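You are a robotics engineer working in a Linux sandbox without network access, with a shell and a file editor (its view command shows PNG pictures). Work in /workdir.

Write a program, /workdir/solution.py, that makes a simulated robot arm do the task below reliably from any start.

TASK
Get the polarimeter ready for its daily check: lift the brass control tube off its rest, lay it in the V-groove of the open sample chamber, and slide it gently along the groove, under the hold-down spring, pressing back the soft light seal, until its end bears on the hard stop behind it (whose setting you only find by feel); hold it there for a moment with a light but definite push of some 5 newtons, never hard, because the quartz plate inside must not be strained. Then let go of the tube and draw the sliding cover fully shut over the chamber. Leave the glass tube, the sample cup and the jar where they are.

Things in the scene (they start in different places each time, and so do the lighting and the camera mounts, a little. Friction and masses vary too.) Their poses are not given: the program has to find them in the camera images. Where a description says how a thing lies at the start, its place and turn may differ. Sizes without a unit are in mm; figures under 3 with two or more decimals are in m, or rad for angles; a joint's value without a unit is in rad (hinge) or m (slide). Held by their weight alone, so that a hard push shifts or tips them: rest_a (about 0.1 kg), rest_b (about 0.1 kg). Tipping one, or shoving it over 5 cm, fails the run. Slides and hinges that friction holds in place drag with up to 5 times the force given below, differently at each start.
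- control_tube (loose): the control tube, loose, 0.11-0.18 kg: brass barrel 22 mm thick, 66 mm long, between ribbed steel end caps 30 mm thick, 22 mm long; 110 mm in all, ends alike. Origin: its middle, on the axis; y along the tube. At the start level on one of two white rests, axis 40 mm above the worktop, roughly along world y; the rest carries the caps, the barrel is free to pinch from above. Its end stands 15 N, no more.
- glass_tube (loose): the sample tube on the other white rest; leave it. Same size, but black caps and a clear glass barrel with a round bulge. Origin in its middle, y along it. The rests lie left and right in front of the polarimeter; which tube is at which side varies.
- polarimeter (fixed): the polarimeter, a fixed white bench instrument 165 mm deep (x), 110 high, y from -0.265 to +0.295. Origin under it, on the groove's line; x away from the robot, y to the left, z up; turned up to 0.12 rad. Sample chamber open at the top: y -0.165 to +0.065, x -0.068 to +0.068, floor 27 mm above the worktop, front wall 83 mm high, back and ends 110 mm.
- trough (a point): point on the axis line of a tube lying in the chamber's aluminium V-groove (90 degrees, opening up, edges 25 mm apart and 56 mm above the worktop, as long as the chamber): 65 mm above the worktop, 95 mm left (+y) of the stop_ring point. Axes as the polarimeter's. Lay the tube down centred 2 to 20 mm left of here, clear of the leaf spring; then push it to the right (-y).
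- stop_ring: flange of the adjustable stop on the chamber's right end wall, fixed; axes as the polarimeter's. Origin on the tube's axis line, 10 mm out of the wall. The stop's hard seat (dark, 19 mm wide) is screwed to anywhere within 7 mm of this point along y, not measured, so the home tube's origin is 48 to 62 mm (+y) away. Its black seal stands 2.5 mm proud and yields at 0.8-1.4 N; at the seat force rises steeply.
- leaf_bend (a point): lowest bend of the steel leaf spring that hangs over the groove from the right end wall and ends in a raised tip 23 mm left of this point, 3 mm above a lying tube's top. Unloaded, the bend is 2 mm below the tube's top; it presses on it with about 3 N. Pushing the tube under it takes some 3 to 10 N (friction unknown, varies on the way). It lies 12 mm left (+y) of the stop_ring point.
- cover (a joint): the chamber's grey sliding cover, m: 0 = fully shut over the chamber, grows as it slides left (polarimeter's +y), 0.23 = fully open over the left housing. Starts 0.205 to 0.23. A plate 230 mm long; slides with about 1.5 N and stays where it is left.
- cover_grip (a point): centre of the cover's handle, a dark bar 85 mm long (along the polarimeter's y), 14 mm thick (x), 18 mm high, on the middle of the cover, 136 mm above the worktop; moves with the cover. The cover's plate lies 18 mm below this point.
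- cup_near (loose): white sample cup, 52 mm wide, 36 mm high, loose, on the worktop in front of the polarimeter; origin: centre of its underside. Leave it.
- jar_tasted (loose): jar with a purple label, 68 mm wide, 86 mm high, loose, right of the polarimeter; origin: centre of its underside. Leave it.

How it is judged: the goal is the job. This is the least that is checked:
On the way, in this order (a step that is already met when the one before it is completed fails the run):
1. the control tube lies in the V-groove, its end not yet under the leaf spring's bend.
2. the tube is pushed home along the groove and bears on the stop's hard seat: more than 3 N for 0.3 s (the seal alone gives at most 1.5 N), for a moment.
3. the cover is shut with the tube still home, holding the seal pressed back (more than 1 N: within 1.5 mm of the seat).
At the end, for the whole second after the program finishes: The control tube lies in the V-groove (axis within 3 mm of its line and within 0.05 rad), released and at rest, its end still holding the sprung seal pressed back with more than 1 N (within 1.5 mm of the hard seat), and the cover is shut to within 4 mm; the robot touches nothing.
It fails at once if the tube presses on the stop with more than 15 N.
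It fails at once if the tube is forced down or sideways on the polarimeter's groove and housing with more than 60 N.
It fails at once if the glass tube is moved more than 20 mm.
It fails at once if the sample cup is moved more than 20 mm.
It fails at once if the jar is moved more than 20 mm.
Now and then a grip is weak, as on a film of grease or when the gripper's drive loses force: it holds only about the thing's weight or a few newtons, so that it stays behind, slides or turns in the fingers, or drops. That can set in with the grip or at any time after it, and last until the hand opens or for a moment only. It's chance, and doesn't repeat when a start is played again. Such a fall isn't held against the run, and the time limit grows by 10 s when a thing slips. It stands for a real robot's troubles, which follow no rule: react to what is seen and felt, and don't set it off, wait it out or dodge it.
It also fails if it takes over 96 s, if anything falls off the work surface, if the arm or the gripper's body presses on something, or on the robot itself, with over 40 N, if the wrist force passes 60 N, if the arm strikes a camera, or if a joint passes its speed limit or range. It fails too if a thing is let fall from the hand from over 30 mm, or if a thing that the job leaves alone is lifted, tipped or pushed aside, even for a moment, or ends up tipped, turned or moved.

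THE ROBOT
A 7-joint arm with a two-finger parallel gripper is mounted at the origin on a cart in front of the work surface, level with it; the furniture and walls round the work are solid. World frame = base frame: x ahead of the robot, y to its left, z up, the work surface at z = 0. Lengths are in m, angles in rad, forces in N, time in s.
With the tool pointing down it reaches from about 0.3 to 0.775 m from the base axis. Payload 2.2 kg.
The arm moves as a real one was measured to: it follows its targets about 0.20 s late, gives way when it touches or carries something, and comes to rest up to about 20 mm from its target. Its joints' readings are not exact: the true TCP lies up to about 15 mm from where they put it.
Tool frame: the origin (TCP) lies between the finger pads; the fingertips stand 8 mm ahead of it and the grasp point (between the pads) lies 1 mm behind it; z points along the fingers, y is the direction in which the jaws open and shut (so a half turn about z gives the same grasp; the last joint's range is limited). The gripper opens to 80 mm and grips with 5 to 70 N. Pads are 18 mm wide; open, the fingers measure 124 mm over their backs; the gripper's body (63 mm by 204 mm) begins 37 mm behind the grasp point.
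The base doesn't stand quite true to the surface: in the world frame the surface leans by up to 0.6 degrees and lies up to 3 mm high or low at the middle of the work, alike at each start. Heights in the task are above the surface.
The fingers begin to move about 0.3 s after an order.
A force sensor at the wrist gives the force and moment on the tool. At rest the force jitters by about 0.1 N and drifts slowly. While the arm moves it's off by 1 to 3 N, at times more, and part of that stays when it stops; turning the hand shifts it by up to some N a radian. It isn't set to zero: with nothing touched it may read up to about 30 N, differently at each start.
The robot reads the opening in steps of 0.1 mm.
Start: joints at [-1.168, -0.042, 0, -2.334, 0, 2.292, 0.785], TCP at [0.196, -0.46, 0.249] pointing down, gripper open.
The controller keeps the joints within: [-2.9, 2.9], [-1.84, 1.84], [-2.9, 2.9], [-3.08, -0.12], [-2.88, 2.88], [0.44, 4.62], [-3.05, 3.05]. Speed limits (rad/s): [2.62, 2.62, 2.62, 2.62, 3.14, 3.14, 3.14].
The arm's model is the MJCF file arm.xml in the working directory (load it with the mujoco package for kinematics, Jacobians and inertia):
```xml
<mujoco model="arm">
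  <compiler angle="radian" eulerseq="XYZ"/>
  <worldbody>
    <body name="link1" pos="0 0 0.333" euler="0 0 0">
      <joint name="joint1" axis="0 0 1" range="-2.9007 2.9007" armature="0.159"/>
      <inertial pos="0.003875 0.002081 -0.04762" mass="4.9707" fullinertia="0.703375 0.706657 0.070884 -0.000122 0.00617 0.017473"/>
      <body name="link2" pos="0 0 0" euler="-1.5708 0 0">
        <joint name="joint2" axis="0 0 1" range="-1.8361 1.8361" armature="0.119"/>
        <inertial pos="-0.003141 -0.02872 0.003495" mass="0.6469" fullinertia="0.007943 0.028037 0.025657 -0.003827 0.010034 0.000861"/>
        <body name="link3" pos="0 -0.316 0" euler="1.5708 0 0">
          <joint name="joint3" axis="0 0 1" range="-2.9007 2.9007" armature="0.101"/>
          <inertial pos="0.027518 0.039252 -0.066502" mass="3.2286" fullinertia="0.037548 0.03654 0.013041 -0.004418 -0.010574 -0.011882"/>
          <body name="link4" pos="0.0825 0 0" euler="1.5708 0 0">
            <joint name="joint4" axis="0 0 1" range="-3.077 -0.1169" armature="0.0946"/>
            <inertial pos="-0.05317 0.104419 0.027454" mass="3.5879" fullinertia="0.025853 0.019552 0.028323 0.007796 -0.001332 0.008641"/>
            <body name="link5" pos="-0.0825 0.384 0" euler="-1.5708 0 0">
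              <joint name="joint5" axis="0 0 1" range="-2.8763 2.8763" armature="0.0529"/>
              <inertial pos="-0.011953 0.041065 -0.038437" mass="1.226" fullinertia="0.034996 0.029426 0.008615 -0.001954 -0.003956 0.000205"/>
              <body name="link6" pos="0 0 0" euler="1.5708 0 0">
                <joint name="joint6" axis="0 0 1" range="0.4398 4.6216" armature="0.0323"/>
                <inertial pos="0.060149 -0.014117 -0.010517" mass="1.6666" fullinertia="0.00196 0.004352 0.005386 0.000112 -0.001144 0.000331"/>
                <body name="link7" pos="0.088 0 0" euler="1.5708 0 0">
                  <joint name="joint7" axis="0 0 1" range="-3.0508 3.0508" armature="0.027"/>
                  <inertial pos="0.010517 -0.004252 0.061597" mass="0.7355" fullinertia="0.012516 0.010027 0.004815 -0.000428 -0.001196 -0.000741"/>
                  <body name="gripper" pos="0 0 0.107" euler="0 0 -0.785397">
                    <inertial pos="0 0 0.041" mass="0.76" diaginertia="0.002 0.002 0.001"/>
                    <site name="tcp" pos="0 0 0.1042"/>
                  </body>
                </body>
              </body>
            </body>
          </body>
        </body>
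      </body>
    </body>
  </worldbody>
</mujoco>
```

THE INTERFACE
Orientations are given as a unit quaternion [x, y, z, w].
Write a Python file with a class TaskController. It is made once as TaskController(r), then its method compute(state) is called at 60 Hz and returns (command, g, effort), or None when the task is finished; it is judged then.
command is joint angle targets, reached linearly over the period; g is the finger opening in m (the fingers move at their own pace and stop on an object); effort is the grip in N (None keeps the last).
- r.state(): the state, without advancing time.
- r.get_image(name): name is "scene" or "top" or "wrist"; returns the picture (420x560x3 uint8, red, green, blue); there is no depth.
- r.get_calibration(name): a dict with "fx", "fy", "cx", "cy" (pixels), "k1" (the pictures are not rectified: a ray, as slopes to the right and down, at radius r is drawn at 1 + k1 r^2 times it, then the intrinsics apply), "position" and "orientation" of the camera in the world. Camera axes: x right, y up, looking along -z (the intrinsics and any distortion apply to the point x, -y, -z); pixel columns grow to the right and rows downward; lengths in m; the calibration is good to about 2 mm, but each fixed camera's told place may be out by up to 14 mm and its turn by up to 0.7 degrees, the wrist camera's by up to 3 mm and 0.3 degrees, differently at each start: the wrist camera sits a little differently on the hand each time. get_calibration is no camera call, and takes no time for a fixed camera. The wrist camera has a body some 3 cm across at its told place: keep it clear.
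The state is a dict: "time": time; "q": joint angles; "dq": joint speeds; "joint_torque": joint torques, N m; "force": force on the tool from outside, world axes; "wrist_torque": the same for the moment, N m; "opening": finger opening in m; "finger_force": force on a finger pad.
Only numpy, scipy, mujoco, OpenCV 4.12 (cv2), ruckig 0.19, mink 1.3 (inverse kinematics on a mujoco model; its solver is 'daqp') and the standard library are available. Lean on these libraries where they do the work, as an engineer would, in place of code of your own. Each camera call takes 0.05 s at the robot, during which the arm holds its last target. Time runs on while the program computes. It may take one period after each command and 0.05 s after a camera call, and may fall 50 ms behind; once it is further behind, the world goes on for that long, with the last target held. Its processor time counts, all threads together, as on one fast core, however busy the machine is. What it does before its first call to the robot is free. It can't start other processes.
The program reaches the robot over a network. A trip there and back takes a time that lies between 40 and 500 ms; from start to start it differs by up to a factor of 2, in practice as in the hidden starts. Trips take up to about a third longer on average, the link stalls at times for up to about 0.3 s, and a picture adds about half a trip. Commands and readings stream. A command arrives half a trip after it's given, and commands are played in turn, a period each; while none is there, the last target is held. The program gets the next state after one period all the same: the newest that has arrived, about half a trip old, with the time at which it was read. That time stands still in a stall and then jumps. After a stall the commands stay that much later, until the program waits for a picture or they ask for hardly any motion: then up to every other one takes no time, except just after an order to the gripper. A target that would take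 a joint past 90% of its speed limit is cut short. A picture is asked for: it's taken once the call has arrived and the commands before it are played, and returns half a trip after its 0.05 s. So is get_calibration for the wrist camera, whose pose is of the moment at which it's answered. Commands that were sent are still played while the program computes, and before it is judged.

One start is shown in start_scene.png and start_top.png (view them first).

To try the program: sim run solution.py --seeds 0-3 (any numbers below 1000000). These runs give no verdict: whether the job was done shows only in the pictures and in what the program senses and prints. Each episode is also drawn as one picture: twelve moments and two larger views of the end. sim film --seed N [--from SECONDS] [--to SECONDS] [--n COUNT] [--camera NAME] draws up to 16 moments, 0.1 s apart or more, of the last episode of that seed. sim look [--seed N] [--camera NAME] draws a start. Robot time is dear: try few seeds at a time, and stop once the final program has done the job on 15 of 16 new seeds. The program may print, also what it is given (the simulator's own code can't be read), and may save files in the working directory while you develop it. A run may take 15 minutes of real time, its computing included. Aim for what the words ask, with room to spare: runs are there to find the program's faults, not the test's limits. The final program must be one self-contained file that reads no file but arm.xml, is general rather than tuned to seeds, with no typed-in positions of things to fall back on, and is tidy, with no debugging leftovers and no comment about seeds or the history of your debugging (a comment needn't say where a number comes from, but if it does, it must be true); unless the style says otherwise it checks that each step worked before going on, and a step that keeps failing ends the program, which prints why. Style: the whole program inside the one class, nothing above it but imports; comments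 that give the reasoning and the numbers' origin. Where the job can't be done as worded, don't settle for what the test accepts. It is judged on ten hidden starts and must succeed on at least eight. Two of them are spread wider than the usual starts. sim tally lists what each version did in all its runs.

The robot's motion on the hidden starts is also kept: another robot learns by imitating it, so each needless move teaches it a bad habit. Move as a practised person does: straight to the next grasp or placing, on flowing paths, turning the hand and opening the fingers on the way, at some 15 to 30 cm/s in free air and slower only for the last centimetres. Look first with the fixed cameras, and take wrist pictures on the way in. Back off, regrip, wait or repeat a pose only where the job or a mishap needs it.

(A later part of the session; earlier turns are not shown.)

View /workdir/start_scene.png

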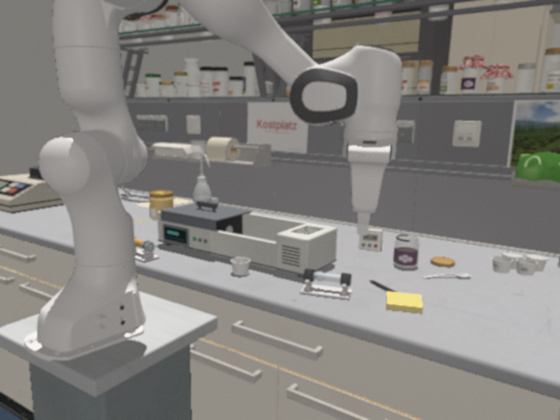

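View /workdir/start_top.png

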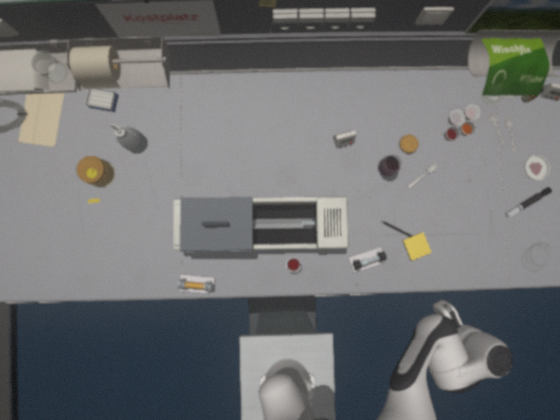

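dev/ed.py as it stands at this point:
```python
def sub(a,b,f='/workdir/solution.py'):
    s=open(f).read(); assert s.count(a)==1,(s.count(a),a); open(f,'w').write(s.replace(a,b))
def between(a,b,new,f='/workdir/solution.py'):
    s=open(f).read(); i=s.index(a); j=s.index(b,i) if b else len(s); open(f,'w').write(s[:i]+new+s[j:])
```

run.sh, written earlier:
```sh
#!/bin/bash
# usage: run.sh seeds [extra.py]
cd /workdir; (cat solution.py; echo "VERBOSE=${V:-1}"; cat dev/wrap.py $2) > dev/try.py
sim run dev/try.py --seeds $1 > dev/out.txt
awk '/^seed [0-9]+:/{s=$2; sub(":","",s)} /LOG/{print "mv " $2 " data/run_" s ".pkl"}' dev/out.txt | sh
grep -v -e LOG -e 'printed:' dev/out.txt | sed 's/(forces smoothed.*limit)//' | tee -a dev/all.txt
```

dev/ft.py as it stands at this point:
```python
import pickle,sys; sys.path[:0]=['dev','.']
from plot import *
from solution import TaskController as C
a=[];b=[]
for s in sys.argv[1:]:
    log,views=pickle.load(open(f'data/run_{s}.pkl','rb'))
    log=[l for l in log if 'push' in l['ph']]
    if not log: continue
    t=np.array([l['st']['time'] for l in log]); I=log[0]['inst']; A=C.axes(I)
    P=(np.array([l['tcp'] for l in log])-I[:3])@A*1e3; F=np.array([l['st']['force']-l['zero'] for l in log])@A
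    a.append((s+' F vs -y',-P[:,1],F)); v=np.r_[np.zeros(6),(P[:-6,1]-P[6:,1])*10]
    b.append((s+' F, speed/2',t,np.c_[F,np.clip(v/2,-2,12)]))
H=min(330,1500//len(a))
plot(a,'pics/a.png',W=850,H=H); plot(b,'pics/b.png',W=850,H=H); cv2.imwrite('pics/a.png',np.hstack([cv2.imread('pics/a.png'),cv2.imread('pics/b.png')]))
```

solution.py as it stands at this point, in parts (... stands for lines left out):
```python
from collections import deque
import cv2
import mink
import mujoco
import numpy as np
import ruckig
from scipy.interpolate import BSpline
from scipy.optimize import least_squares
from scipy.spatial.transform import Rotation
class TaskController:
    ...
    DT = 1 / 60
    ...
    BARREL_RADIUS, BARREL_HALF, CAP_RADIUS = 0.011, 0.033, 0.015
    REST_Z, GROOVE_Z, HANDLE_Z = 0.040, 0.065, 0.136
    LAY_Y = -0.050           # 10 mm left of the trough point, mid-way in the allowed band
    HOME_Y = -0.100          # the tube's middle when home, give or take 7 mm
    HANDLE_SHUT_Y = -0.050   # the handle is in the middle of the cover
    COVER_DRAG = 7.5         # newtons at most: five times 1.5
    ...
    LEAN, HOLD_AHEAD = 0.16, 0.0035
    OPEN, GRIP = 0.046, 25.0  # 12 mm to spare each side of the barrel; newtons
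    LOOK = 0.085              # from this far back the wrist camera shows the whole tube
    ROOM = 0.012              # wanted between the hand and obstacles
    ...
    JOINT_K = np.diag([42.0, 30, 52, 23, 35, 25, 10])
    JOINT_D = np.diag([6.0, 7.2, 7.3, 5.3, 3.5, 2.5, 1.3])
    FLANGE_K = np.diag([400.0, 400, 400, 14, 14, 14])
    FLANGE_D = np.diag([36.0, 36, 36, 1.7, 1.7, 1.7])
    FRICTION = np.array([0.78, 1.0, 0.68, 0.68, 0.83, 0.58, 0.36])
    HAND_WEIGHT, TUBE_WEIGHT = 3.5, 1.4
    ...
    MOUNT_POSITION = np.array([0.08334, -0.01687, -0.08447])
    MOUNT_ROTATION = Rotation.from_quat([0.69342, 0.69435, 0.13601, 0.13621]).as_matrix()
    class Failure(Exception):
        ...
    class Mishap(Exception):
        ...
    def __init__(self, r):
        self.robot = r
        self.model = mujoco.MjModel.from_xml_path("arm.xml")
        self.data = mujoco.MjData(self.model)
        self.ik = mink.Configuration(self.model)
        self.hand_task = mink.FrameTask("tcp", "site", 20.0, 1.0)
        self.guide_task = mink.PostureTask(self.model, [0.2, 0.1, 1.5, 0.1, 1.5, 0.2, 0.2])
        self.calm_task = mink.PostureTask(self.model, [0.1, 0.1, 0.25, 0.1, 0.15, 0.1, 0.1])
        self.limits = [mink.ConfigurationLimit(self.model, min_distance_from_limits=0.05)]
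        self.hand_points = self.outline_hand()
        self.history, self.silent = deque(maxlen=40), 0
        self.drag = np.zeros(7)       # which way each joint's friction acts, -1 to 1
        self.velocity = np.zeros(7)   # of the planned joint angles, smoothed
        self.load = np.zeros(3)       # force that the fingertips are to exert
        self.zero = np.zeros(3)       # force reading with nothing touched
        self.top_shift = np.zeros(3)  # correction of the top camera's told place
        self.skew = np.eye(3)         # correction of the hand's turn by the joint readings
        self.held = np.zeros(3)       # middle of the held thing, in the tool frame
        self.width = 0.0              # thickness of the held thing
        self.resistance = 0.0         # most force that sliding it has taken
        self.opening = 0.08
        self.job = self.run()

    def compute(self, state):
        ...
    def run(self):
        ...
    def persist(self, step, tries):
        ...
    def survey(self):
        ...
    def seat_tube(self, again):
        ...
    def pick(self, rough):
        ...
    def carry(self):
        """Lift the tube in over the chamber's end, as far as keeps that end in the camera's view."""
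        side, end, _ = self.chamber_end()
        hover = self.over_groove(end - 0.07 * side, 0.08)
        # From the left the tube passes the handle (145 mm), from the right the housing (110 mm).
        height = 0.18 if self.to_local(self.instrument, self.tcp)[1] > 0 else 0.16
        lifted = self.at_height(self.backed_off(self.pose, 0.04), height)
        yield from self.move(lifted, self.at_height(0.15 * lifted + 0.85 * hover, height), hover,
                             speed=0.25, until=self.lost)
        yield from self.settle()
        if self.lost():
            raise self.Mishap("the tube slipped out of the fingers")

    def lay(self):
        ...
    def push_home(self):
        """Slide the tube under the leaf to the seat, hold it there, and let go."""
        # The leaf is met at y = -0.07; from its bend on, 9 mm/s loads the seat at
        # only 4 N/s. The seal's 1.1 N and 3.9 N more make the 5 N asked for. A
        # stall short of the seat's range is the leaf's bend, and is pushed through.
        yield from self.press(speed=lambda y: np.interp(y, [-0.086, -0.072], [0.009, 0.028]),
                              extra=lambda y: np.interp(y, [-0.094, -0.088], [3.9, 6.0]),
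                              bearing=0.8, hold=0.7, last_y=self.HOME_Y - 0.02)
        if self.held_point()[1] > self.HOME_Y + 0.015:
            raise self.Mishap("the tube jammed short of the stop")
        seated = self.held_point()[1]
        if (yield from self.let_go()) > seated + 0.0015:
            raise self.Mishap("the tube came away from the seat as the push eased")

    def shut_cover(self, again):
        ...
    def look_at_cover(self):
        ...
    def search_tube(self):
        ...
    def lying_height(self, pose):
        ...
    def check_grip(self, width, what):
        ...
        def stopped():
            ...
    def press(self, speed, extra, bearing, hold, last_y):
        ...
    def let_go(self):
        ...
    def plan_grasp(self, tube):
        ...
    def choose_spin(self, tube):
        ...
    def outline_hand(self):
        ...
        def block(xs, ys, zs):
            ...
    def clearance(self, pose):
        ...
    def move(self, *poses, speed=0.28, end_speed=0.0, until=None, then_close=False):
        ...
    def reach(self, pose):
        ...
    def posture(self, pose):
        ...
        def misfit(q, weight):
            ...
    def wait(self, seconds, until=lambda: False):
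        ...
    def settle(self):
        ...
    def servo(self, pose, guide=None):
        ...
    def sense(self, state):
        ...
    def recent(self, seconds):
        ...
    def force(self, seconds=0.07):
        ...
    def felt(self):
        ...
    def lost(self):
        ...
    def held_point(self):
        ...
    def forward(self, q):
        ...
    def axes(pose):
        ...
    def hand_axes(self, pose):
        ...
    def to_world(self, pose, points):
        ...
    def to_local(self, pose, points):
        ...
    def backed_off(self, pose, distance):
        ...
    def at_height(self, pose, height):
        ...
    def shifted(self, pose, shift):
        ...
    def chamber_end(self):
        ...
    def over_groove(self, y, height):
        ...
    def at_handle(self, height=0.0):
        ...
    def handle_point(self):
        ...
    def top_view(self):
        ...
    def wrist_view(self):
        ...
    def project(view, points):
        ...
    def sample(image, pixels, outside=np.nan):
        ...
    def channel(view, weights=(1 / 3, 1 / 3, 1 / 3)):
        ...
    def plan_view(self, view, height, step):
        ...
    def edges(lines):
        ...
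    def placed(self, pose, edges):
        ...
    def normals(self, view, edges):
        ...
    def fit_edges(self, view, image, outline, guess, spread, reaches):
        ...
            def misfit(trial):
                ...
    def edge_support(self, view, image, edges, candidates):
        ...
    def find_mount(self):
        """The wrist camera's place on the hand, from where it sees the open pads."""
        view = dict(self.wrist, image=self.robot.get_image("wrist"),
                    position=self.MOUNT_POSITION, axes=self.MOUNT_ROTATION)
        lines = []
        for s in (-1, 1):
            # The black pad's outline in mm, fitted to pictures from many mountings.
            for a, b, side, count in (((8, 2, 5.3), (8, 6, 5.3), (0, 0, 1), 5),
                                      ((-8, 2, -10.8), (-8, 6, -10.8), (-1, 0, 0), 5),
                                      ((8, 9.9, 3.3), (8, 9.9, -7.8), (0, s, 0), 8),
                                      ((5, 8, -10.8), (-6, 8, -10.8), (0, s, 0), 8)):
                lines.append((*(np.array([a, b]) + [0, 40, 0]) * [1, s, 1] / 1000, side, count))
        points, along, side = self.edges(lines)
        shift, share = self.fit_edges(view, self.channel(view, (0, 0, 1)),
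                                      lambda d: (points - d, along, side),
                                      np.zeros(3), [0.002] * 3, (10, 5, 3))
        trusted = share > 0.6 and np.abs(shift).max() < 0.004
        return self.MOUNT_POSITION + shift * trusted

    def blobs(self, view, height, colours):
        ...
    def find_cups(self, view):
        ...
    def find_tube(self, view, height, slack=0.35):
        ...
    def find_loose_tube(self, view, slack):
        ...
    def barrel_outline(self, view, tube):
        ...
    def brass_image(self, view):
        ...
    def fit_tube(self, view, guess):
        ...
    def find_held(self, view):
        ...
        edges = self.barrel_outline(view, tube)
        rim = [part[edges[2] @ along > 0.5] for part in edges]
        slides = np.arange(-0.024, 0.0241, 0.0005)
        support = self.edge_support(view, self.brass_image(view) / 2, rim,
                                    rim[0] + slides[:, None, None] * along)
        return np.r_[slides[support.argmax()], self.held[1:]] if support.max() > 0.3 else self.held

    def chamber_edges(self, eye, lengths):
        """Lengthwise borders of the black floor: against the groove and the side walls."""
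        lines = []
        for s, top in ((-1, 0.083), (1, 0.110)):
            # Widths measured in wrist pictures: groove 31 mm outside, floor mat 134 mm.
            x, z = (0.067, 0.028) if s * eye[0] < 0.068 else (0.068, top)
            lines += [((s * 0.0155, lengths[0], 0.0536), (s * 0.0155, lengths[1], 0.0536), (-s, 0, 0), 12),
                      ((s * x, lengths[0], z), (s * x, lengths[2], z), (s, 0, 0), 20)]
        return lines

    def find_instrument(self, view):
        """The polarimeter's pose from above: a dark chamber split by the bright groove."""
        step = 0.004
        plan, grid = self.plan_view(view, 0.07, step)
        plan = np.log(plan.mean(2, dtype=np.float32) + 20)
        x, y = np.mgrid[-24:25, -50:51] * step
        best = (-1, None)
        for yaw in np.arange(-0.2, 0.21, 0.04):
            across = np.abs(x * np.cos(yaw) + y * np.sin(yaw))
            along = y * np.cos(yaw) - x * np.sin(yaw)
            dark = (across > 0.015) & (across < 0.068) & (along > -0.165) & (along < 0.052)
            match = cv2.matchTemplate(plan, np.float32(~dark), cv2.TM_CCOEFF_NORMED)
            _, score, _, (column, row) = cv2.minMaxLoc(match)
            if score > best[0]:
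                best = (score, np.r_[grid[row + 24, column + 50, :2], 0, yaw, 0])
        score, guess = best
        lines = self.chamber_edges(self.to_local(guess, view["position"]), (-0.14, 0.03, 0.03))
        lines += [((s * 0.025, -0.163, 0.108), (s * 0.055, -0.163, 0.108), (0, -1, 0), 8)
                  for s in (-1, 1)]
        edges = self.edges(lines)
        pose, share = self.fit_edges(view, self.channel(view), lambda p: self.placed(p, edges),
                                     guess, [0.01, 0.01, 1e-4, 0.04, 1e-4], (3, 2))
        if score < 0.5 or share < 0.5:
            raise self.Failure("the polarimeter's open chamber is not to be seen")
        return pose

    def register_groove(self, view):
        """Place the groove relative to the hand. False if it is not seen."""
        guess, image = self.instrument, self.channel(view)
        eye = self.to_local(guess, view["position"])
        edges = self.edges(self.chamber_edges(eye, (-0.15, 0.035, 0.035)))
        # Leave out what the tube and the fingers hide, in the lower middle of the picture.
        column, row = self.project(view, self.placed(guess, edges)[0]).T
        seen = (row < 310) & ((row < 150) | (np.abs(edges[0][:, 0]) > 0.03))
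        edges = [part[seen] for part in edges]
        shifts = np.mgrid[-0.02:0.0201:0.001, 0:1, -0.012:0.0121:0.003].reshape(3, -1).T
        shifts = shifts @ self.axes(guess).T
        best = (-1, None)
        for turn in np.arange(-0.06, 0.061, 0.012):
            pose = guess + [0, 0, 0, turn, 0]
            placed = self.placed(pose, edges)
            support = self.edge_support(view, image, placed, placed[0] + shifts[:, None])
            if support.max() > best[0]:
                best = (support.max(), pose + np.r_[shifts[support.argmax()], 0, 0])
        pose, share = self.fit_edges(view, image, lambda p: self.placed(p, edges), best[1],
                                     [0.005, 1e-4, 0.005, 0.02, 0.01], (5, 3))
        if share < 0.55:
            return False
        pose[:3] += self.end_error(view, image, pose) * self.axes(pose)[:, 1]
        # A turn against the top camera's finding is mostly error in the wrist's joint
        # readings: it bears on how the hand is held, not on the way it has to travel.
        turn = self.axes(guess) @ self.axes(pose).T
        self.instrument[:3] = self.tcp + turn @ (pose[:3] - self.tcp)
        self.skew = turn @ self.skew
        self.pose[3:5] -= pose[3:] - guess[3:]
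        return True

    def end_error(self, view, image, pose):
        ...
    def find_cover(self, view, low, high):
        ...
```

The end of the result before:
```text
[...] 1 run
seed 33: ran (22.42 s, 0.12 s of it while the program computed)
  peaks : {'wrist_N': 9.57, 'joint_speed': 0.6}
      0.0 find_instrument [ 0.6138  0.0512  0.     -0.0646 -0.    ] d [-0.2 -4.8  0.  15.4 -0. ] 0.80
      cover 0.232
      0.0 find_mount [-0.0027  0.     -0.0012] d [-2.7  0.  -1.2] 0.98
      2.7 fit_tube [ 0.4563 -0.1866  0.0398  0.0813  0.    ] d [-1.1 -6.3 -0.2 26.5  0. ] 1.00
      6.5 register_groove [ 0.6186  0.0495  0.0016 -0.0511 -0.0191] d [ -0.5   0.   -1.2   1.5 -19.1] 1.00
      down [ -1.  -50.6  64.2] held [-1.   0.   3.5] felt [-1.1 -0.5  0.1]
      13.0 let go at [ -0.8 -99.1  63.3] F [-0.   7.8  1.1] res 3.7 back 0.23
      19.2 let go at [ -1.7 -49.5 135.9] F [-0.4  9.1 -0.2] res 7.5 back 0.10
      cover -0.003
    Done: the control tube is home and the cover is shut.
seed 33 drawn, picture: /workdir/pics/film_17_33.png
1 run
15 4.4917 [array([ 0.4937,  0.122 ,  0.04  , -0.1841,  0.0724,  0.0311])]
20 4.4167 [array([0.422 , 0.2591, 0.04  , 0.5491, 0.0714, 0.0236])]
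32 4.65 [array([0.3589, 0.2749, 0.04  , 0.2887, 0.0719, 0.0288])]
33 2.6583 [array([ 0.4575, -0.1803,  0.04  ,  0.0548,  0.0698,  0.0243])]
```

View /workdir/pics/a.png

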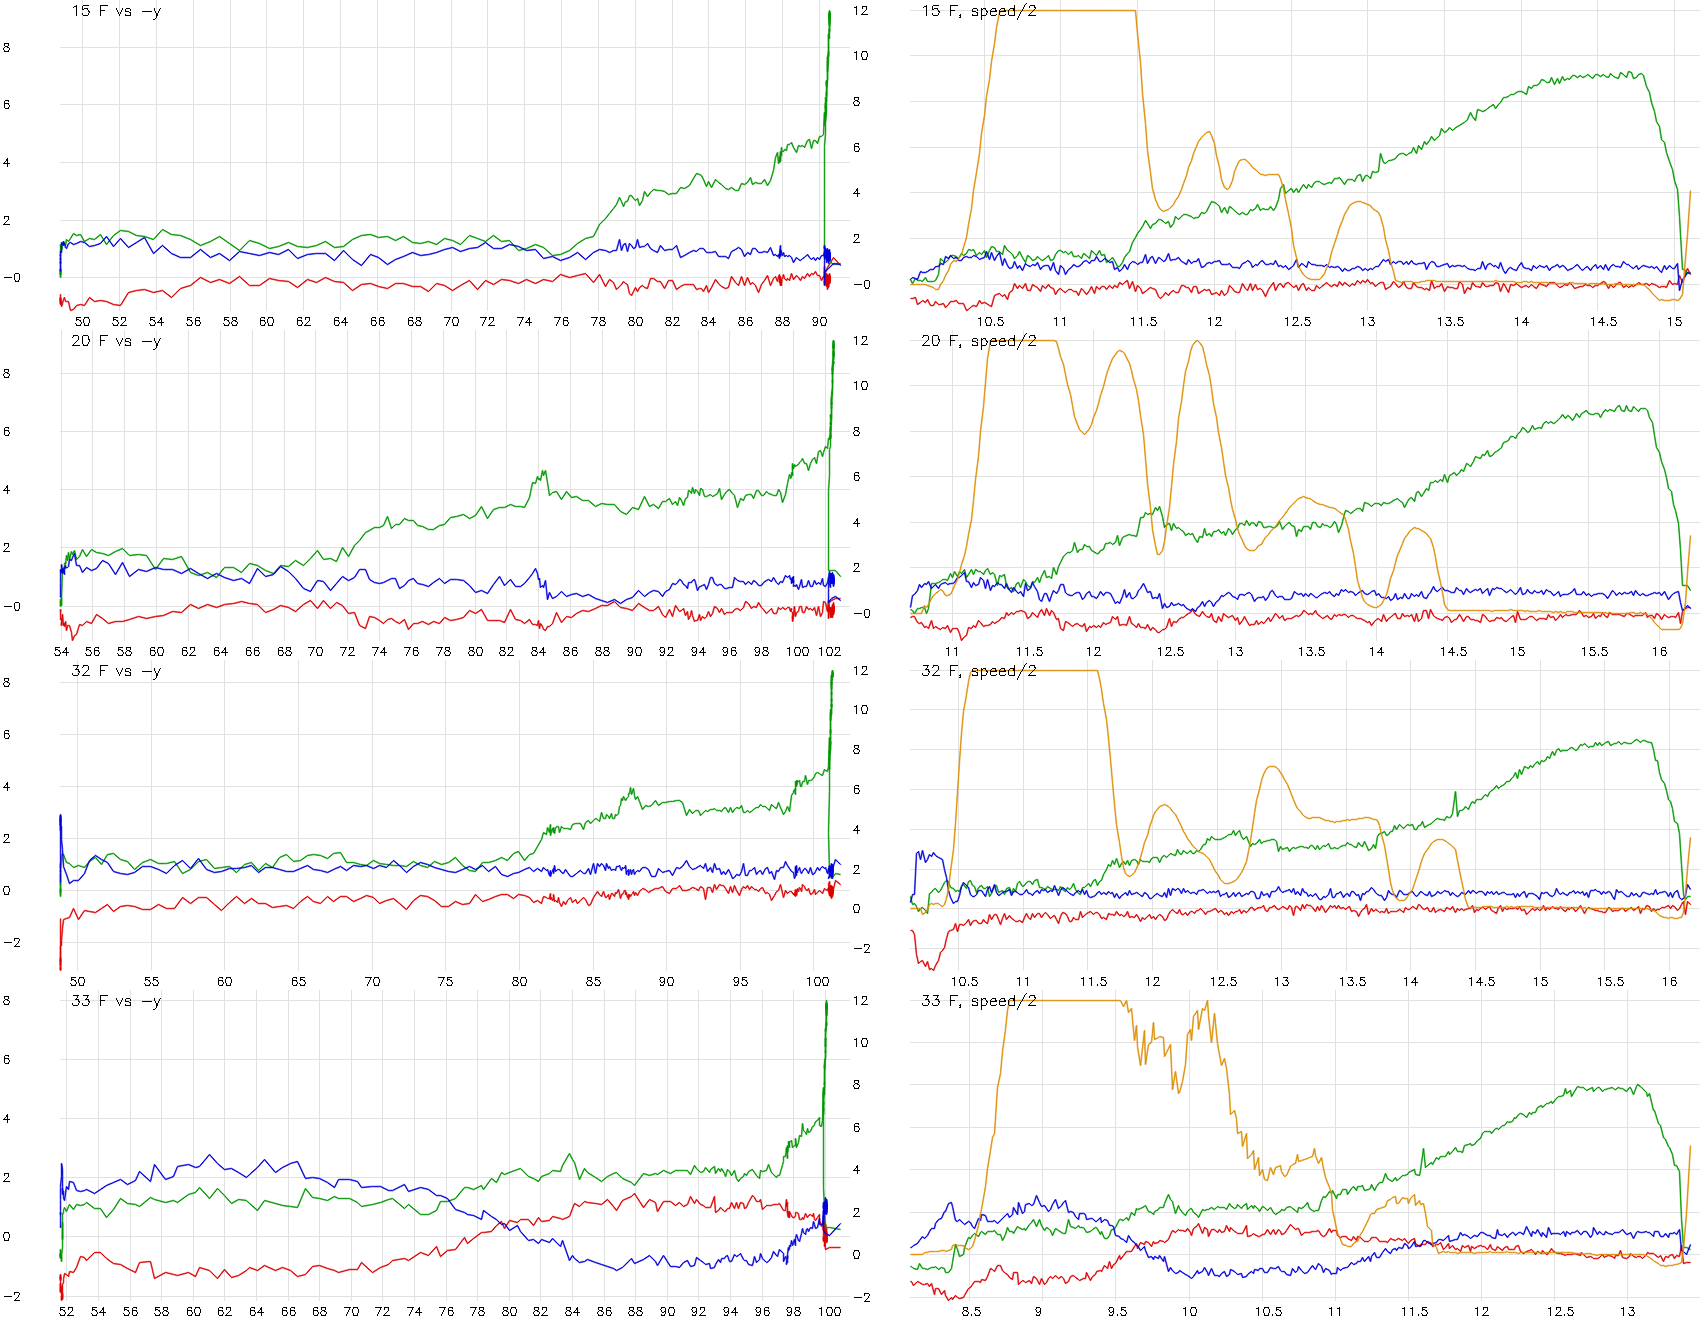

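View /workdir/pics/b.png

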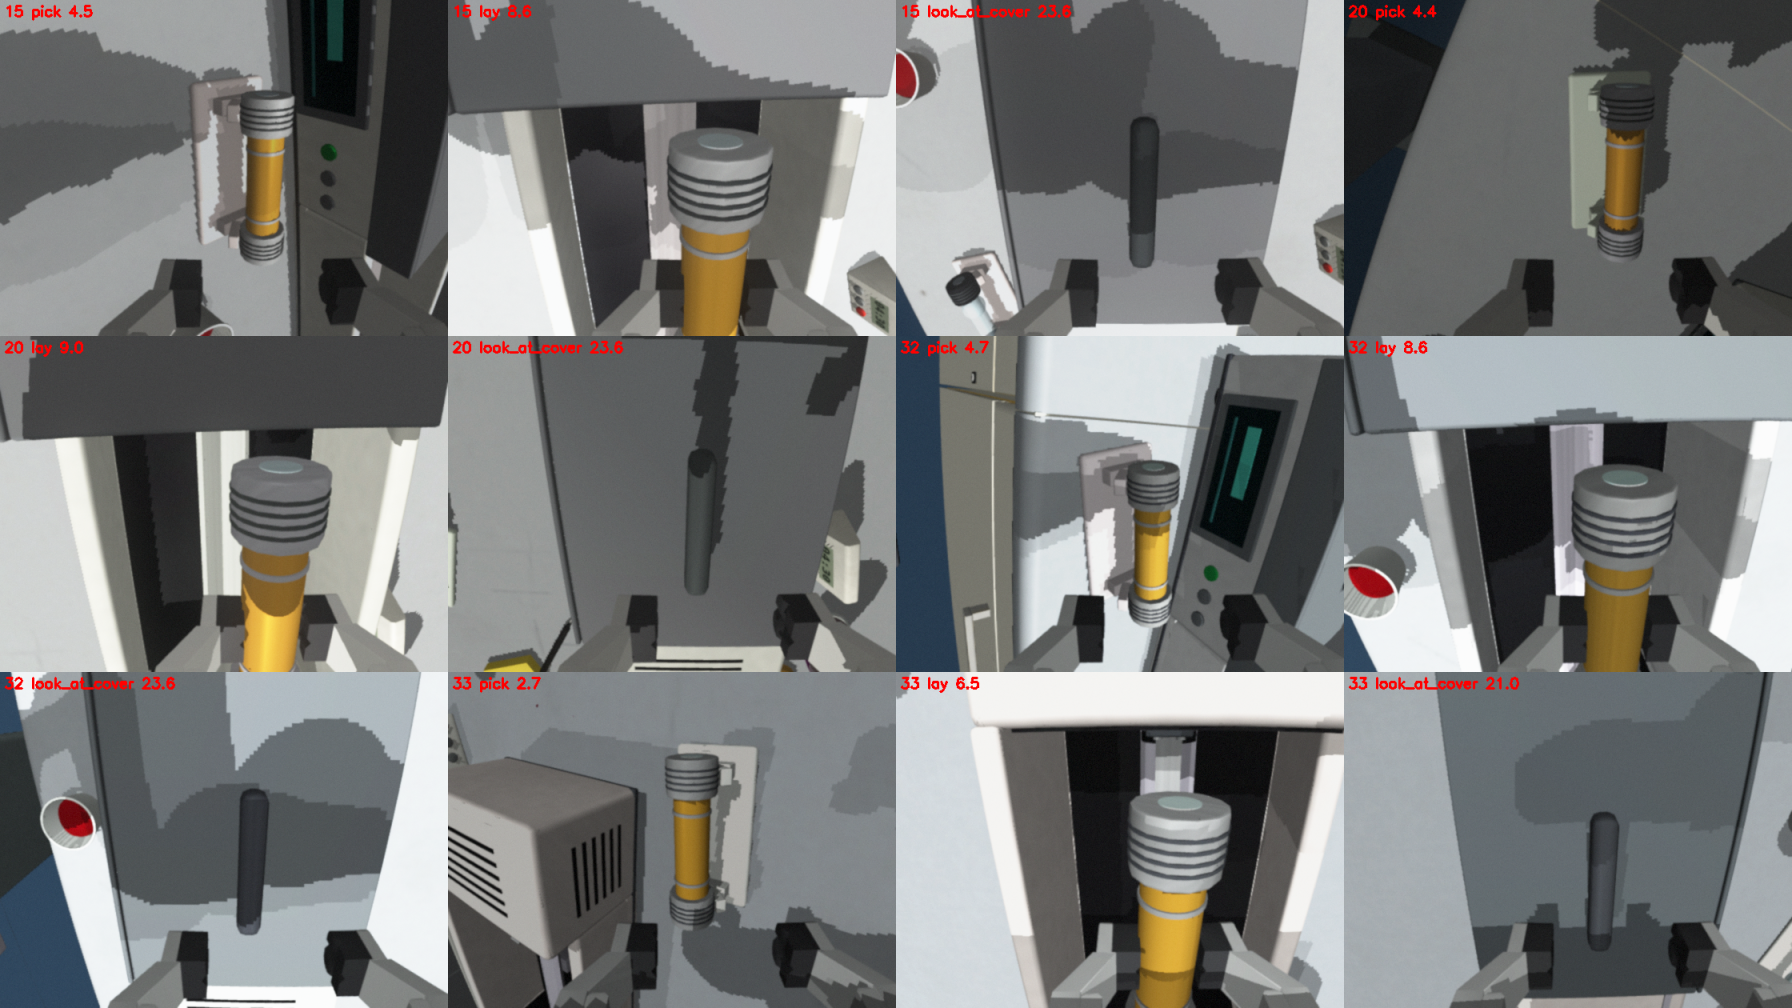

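```bash
cd /workdir; cat > dev/p8.py <<'E'
from ed import *
sub('''        hover = self.over_groove(end - 0.07 * side, 0.08)
''','''        # From the left it stops 20 mm short of the groove, or it would hide the back wall.
        hover = self.shifted(self.over_groove(end - 0.072 * side, 0.08), [-0.02 * (side > 0), 0, 0])
''')
sub("((row < 150) | (np.abs(edges[0][:, 0]) > 0.03))","((row < 150) | (np.abs(column - 343) > 72))")
sub("self.chamber_edges(eye, (-0.15, 0.035, 0.035))","self.chamber_edges(eye)")
sub(''', view["position"]), (-0.14, 0.03, 0.03))''',''', view["position"]))''')
sub("def chamber_edges(self, eye, lengths)","def chamber_edges(self, eye)")
between("            lines += [((s * 0.0155","        return lines","""            lines += [((s * 0.0155, -0.14, 0.0536), (s * 0.0155, end, 0.0536), (-s, 0, 0), 24),
                      ((s * x, -0.15, z), (s * x, end, z), (s, 0, 0), 30)]
""")
sub('''        lines = []
        for s, top in''','''        lines, end = [], self.cover - 0.175
        for s, top in''')
sub('''        self.opening = 0.08
''','''        self.cover = 0.205            # how far it is open; at the start no less than this
        self.opening = 0.08
''')
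sub('[-0.094, -0.088], [3.9, 6.0]','[-0.088, -0.082], [3.9, 6.0]')
sub('self.held_point()[1] > self.HOME_Y + 0.015','self.held_point()[1] > self.HOME_Y + 0.02')
E
python dev/p8.py
cat > dev/n2.py <<'E'
import pickle,sys,glob; sys.path[:0]=['dev','.']
import numpy as np,cv2
from solution import *
np.set_printoptions(precision=1,suppress=True,linewidth=200)
class C(TaskController):
    def fit_edges(s,*a):
        r=super().fit_edges(*a); s.sh=r[1]; s.p=r[0]; return r
    def end_error(s,*a):
        s.e=super().end_error(*a); return s.e
ims=[]
for sd in sys.argv[1:]:
    log,views=pickle.load(open(f'data/run_{sd}.pkl','rb'))
    for v in views:
        if v['by']!='lay': continue
        c=C(None)
        for k in ('tcp','tcp_axes','instrument','held','cover','pose'): setattr(c,k,v[k].copy())
        c.register_groove(v); print(sd,(c.p-v['instrument'])*1e3,'%.2f end %.1f'%(c.sh,c.e*1e3))
        im=(255*(v['image'][...,::-1]/255.)**.7).astype(np.uint8).copy(); _,e,h=c.chamber_end()
        P=np.vstack([c.edges(c.chamber_edges(c.to_local(c.p,v['position'])))[0],[[x,e,h] for x in np.linspace(-.06,.06,9)],[[x,-.12,.083] for x in (-.006,.006)]])
        for p in c.project(v,c.to_world(c.p,P)): cv2.circle(im,tuple(np.round(p).astype(int).tolist()),1,(0,0,255),-1)
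        ims.append(im)
ims+=[ims[0]*0]*(-len(ims)%3); cv2.imwrite('pics/b.png',np.vstack([np.hstack(ims[i:i+3]) for i in range(0,len(ims),3)]))
E
V=0 dev/run.sh 6-10; python dev/n2.py 33 6 7 8 9 10; python dev/ft.py 6 7 8 9 10
```

View /workdir/pics/a.png

View /workdir/pics/b.png

```text
seed 6: ran (26.45 s, 0.12 s of it while the program computed)
  peaks : {'wrist_N': 9.07, 'joint_speed': 0.26}
      cover 0.225
      down [ -0.7 -51.3  63.9] held [1.  0.  3.5] felt [-1.1  0.2  0.1]
      16.8 let go at [  -2.  -108.7   63. ] F [-0.3  8.1  1.2] res 4.3 back 0.13
      23.1 let go at [ -2.2 -49.7 136. ] F [-0.5  8.9 -0.2] res 7.5 back 0.10
      cover -0.002
    Done: the control tube is home and the cover is shut.
seed 7: ran (24.12 s, 0.1 s of it while the program computed)
  peaks : {'wrist_N': 9.52, 'joint_speed': 0.38}
      cover 0.206
      down [ -0.5 -50.5  64.6] held [-1.   0.   3.5] felt [-0.5 -0.6  0. ]
      13.8 let go at [  -0.9 -103.5   64. ] F [-0.1  8.   0.9] res 4.2 back 0.26
      20.8 let go at [ -1.3 -50.8 136.1] F [-0.2  9.3  0.1] res 7.5 back 0.23
      cover 0.003
    Done: the control tube is home and the cover is shut.
seed 8: ran (26.46 s, 0.15 s of it while the program computed)
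  peaks : {'wrist_N': 11.65, 'joint_speed': 0.48}
      cover 0.206
      down [ -0.6 -50.7  62.9] held [-1.  -0.   3.5] felt [-1.3  0.5  0.4]
      16.8 let go at [  -1.4 -104.8   62.6] F [-0.2  9.   0.9] res 5.1 back 0.26
      23.2 let go at [ -2.3 -51.9 136.3] F [-0.9  8.9  0.4] res 7.5 back 0.13
      cover -0.002
    Done: the control tube is home and the cover is shut.
seed 9: ran (24.97 s, 0.07 s of it while the program computed)
  peaks : {'wrist_N': 8.95, 'joint_speed': 0.26}
      cover 0.228
      down [ -0.4 -50.   64.5] held [2.5 0.  3.5] felt [-0.4  0.8  0.1]
      15.8 let go at [ -0.8 -93.6  64.5] F [-0.1  9.4  0.9] res 5.6 back 0.28
      21.8 let go at [ -2.  -51.7 136.3] F [-0.6  8.9  0.2] res 7.5 back 0.08
      cover -0.001
    Done: the control tube is home and the cover is shut.
seed 10: ran (21.49 s, 0.07 s of it while the program computed)
  peaks : {'wrist_N': 9.69, 'joint_speed': 0.27}
      cover 0.219
      down [ -0.9 -50.4  63.8] held [-2.   0.   3.5] felt [-0.7 -0.5  0. ]
      12.1 let go at [ -0.8 -89.3  63.3] F [0.  8.2 0.8] res 4.2 back 0.24
      18.2 let go at [ -1.6 -51.1 136.1] F [-0.8  9.1 -0.2] res 7.5 back 0.12
      cover -0.003
    Done: the control tube is home and the cover is shut.
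seed 6 drawn, picture: /workdir/pics/film_22_6.png
seed 7 drawn, picture: /workdir/pics/film_22_7.png
seed 8 drawn, picture: /workdir/pics/film_22_8.png
seed 9 drawn, picture: /workdir/pics/film_22_9.png
seed 10 drawn, picture: /workdir/pics/film_22_10.png
5 run
33 [  1.1  -6.6   1.8  14.5 -20.6] 0.98 end -6.5
6 [ -1.9  -2.4   1.6  17.9 -20.7] 1.00 end -2.5
7 [  6.8  -2.2   1.4  11.4 -19.1] 1.00 end -1.8
8 [  0.2   0.3   2.1  17.3 -15.9] 1.00 end 0.3
9 [ -2.1  -1.1  -1.2  23.2 -12. ] 1.00 end -1.0
10 [  2.   -1.6   0.7  13.6 -17.8] 1.00 end -1.4
```

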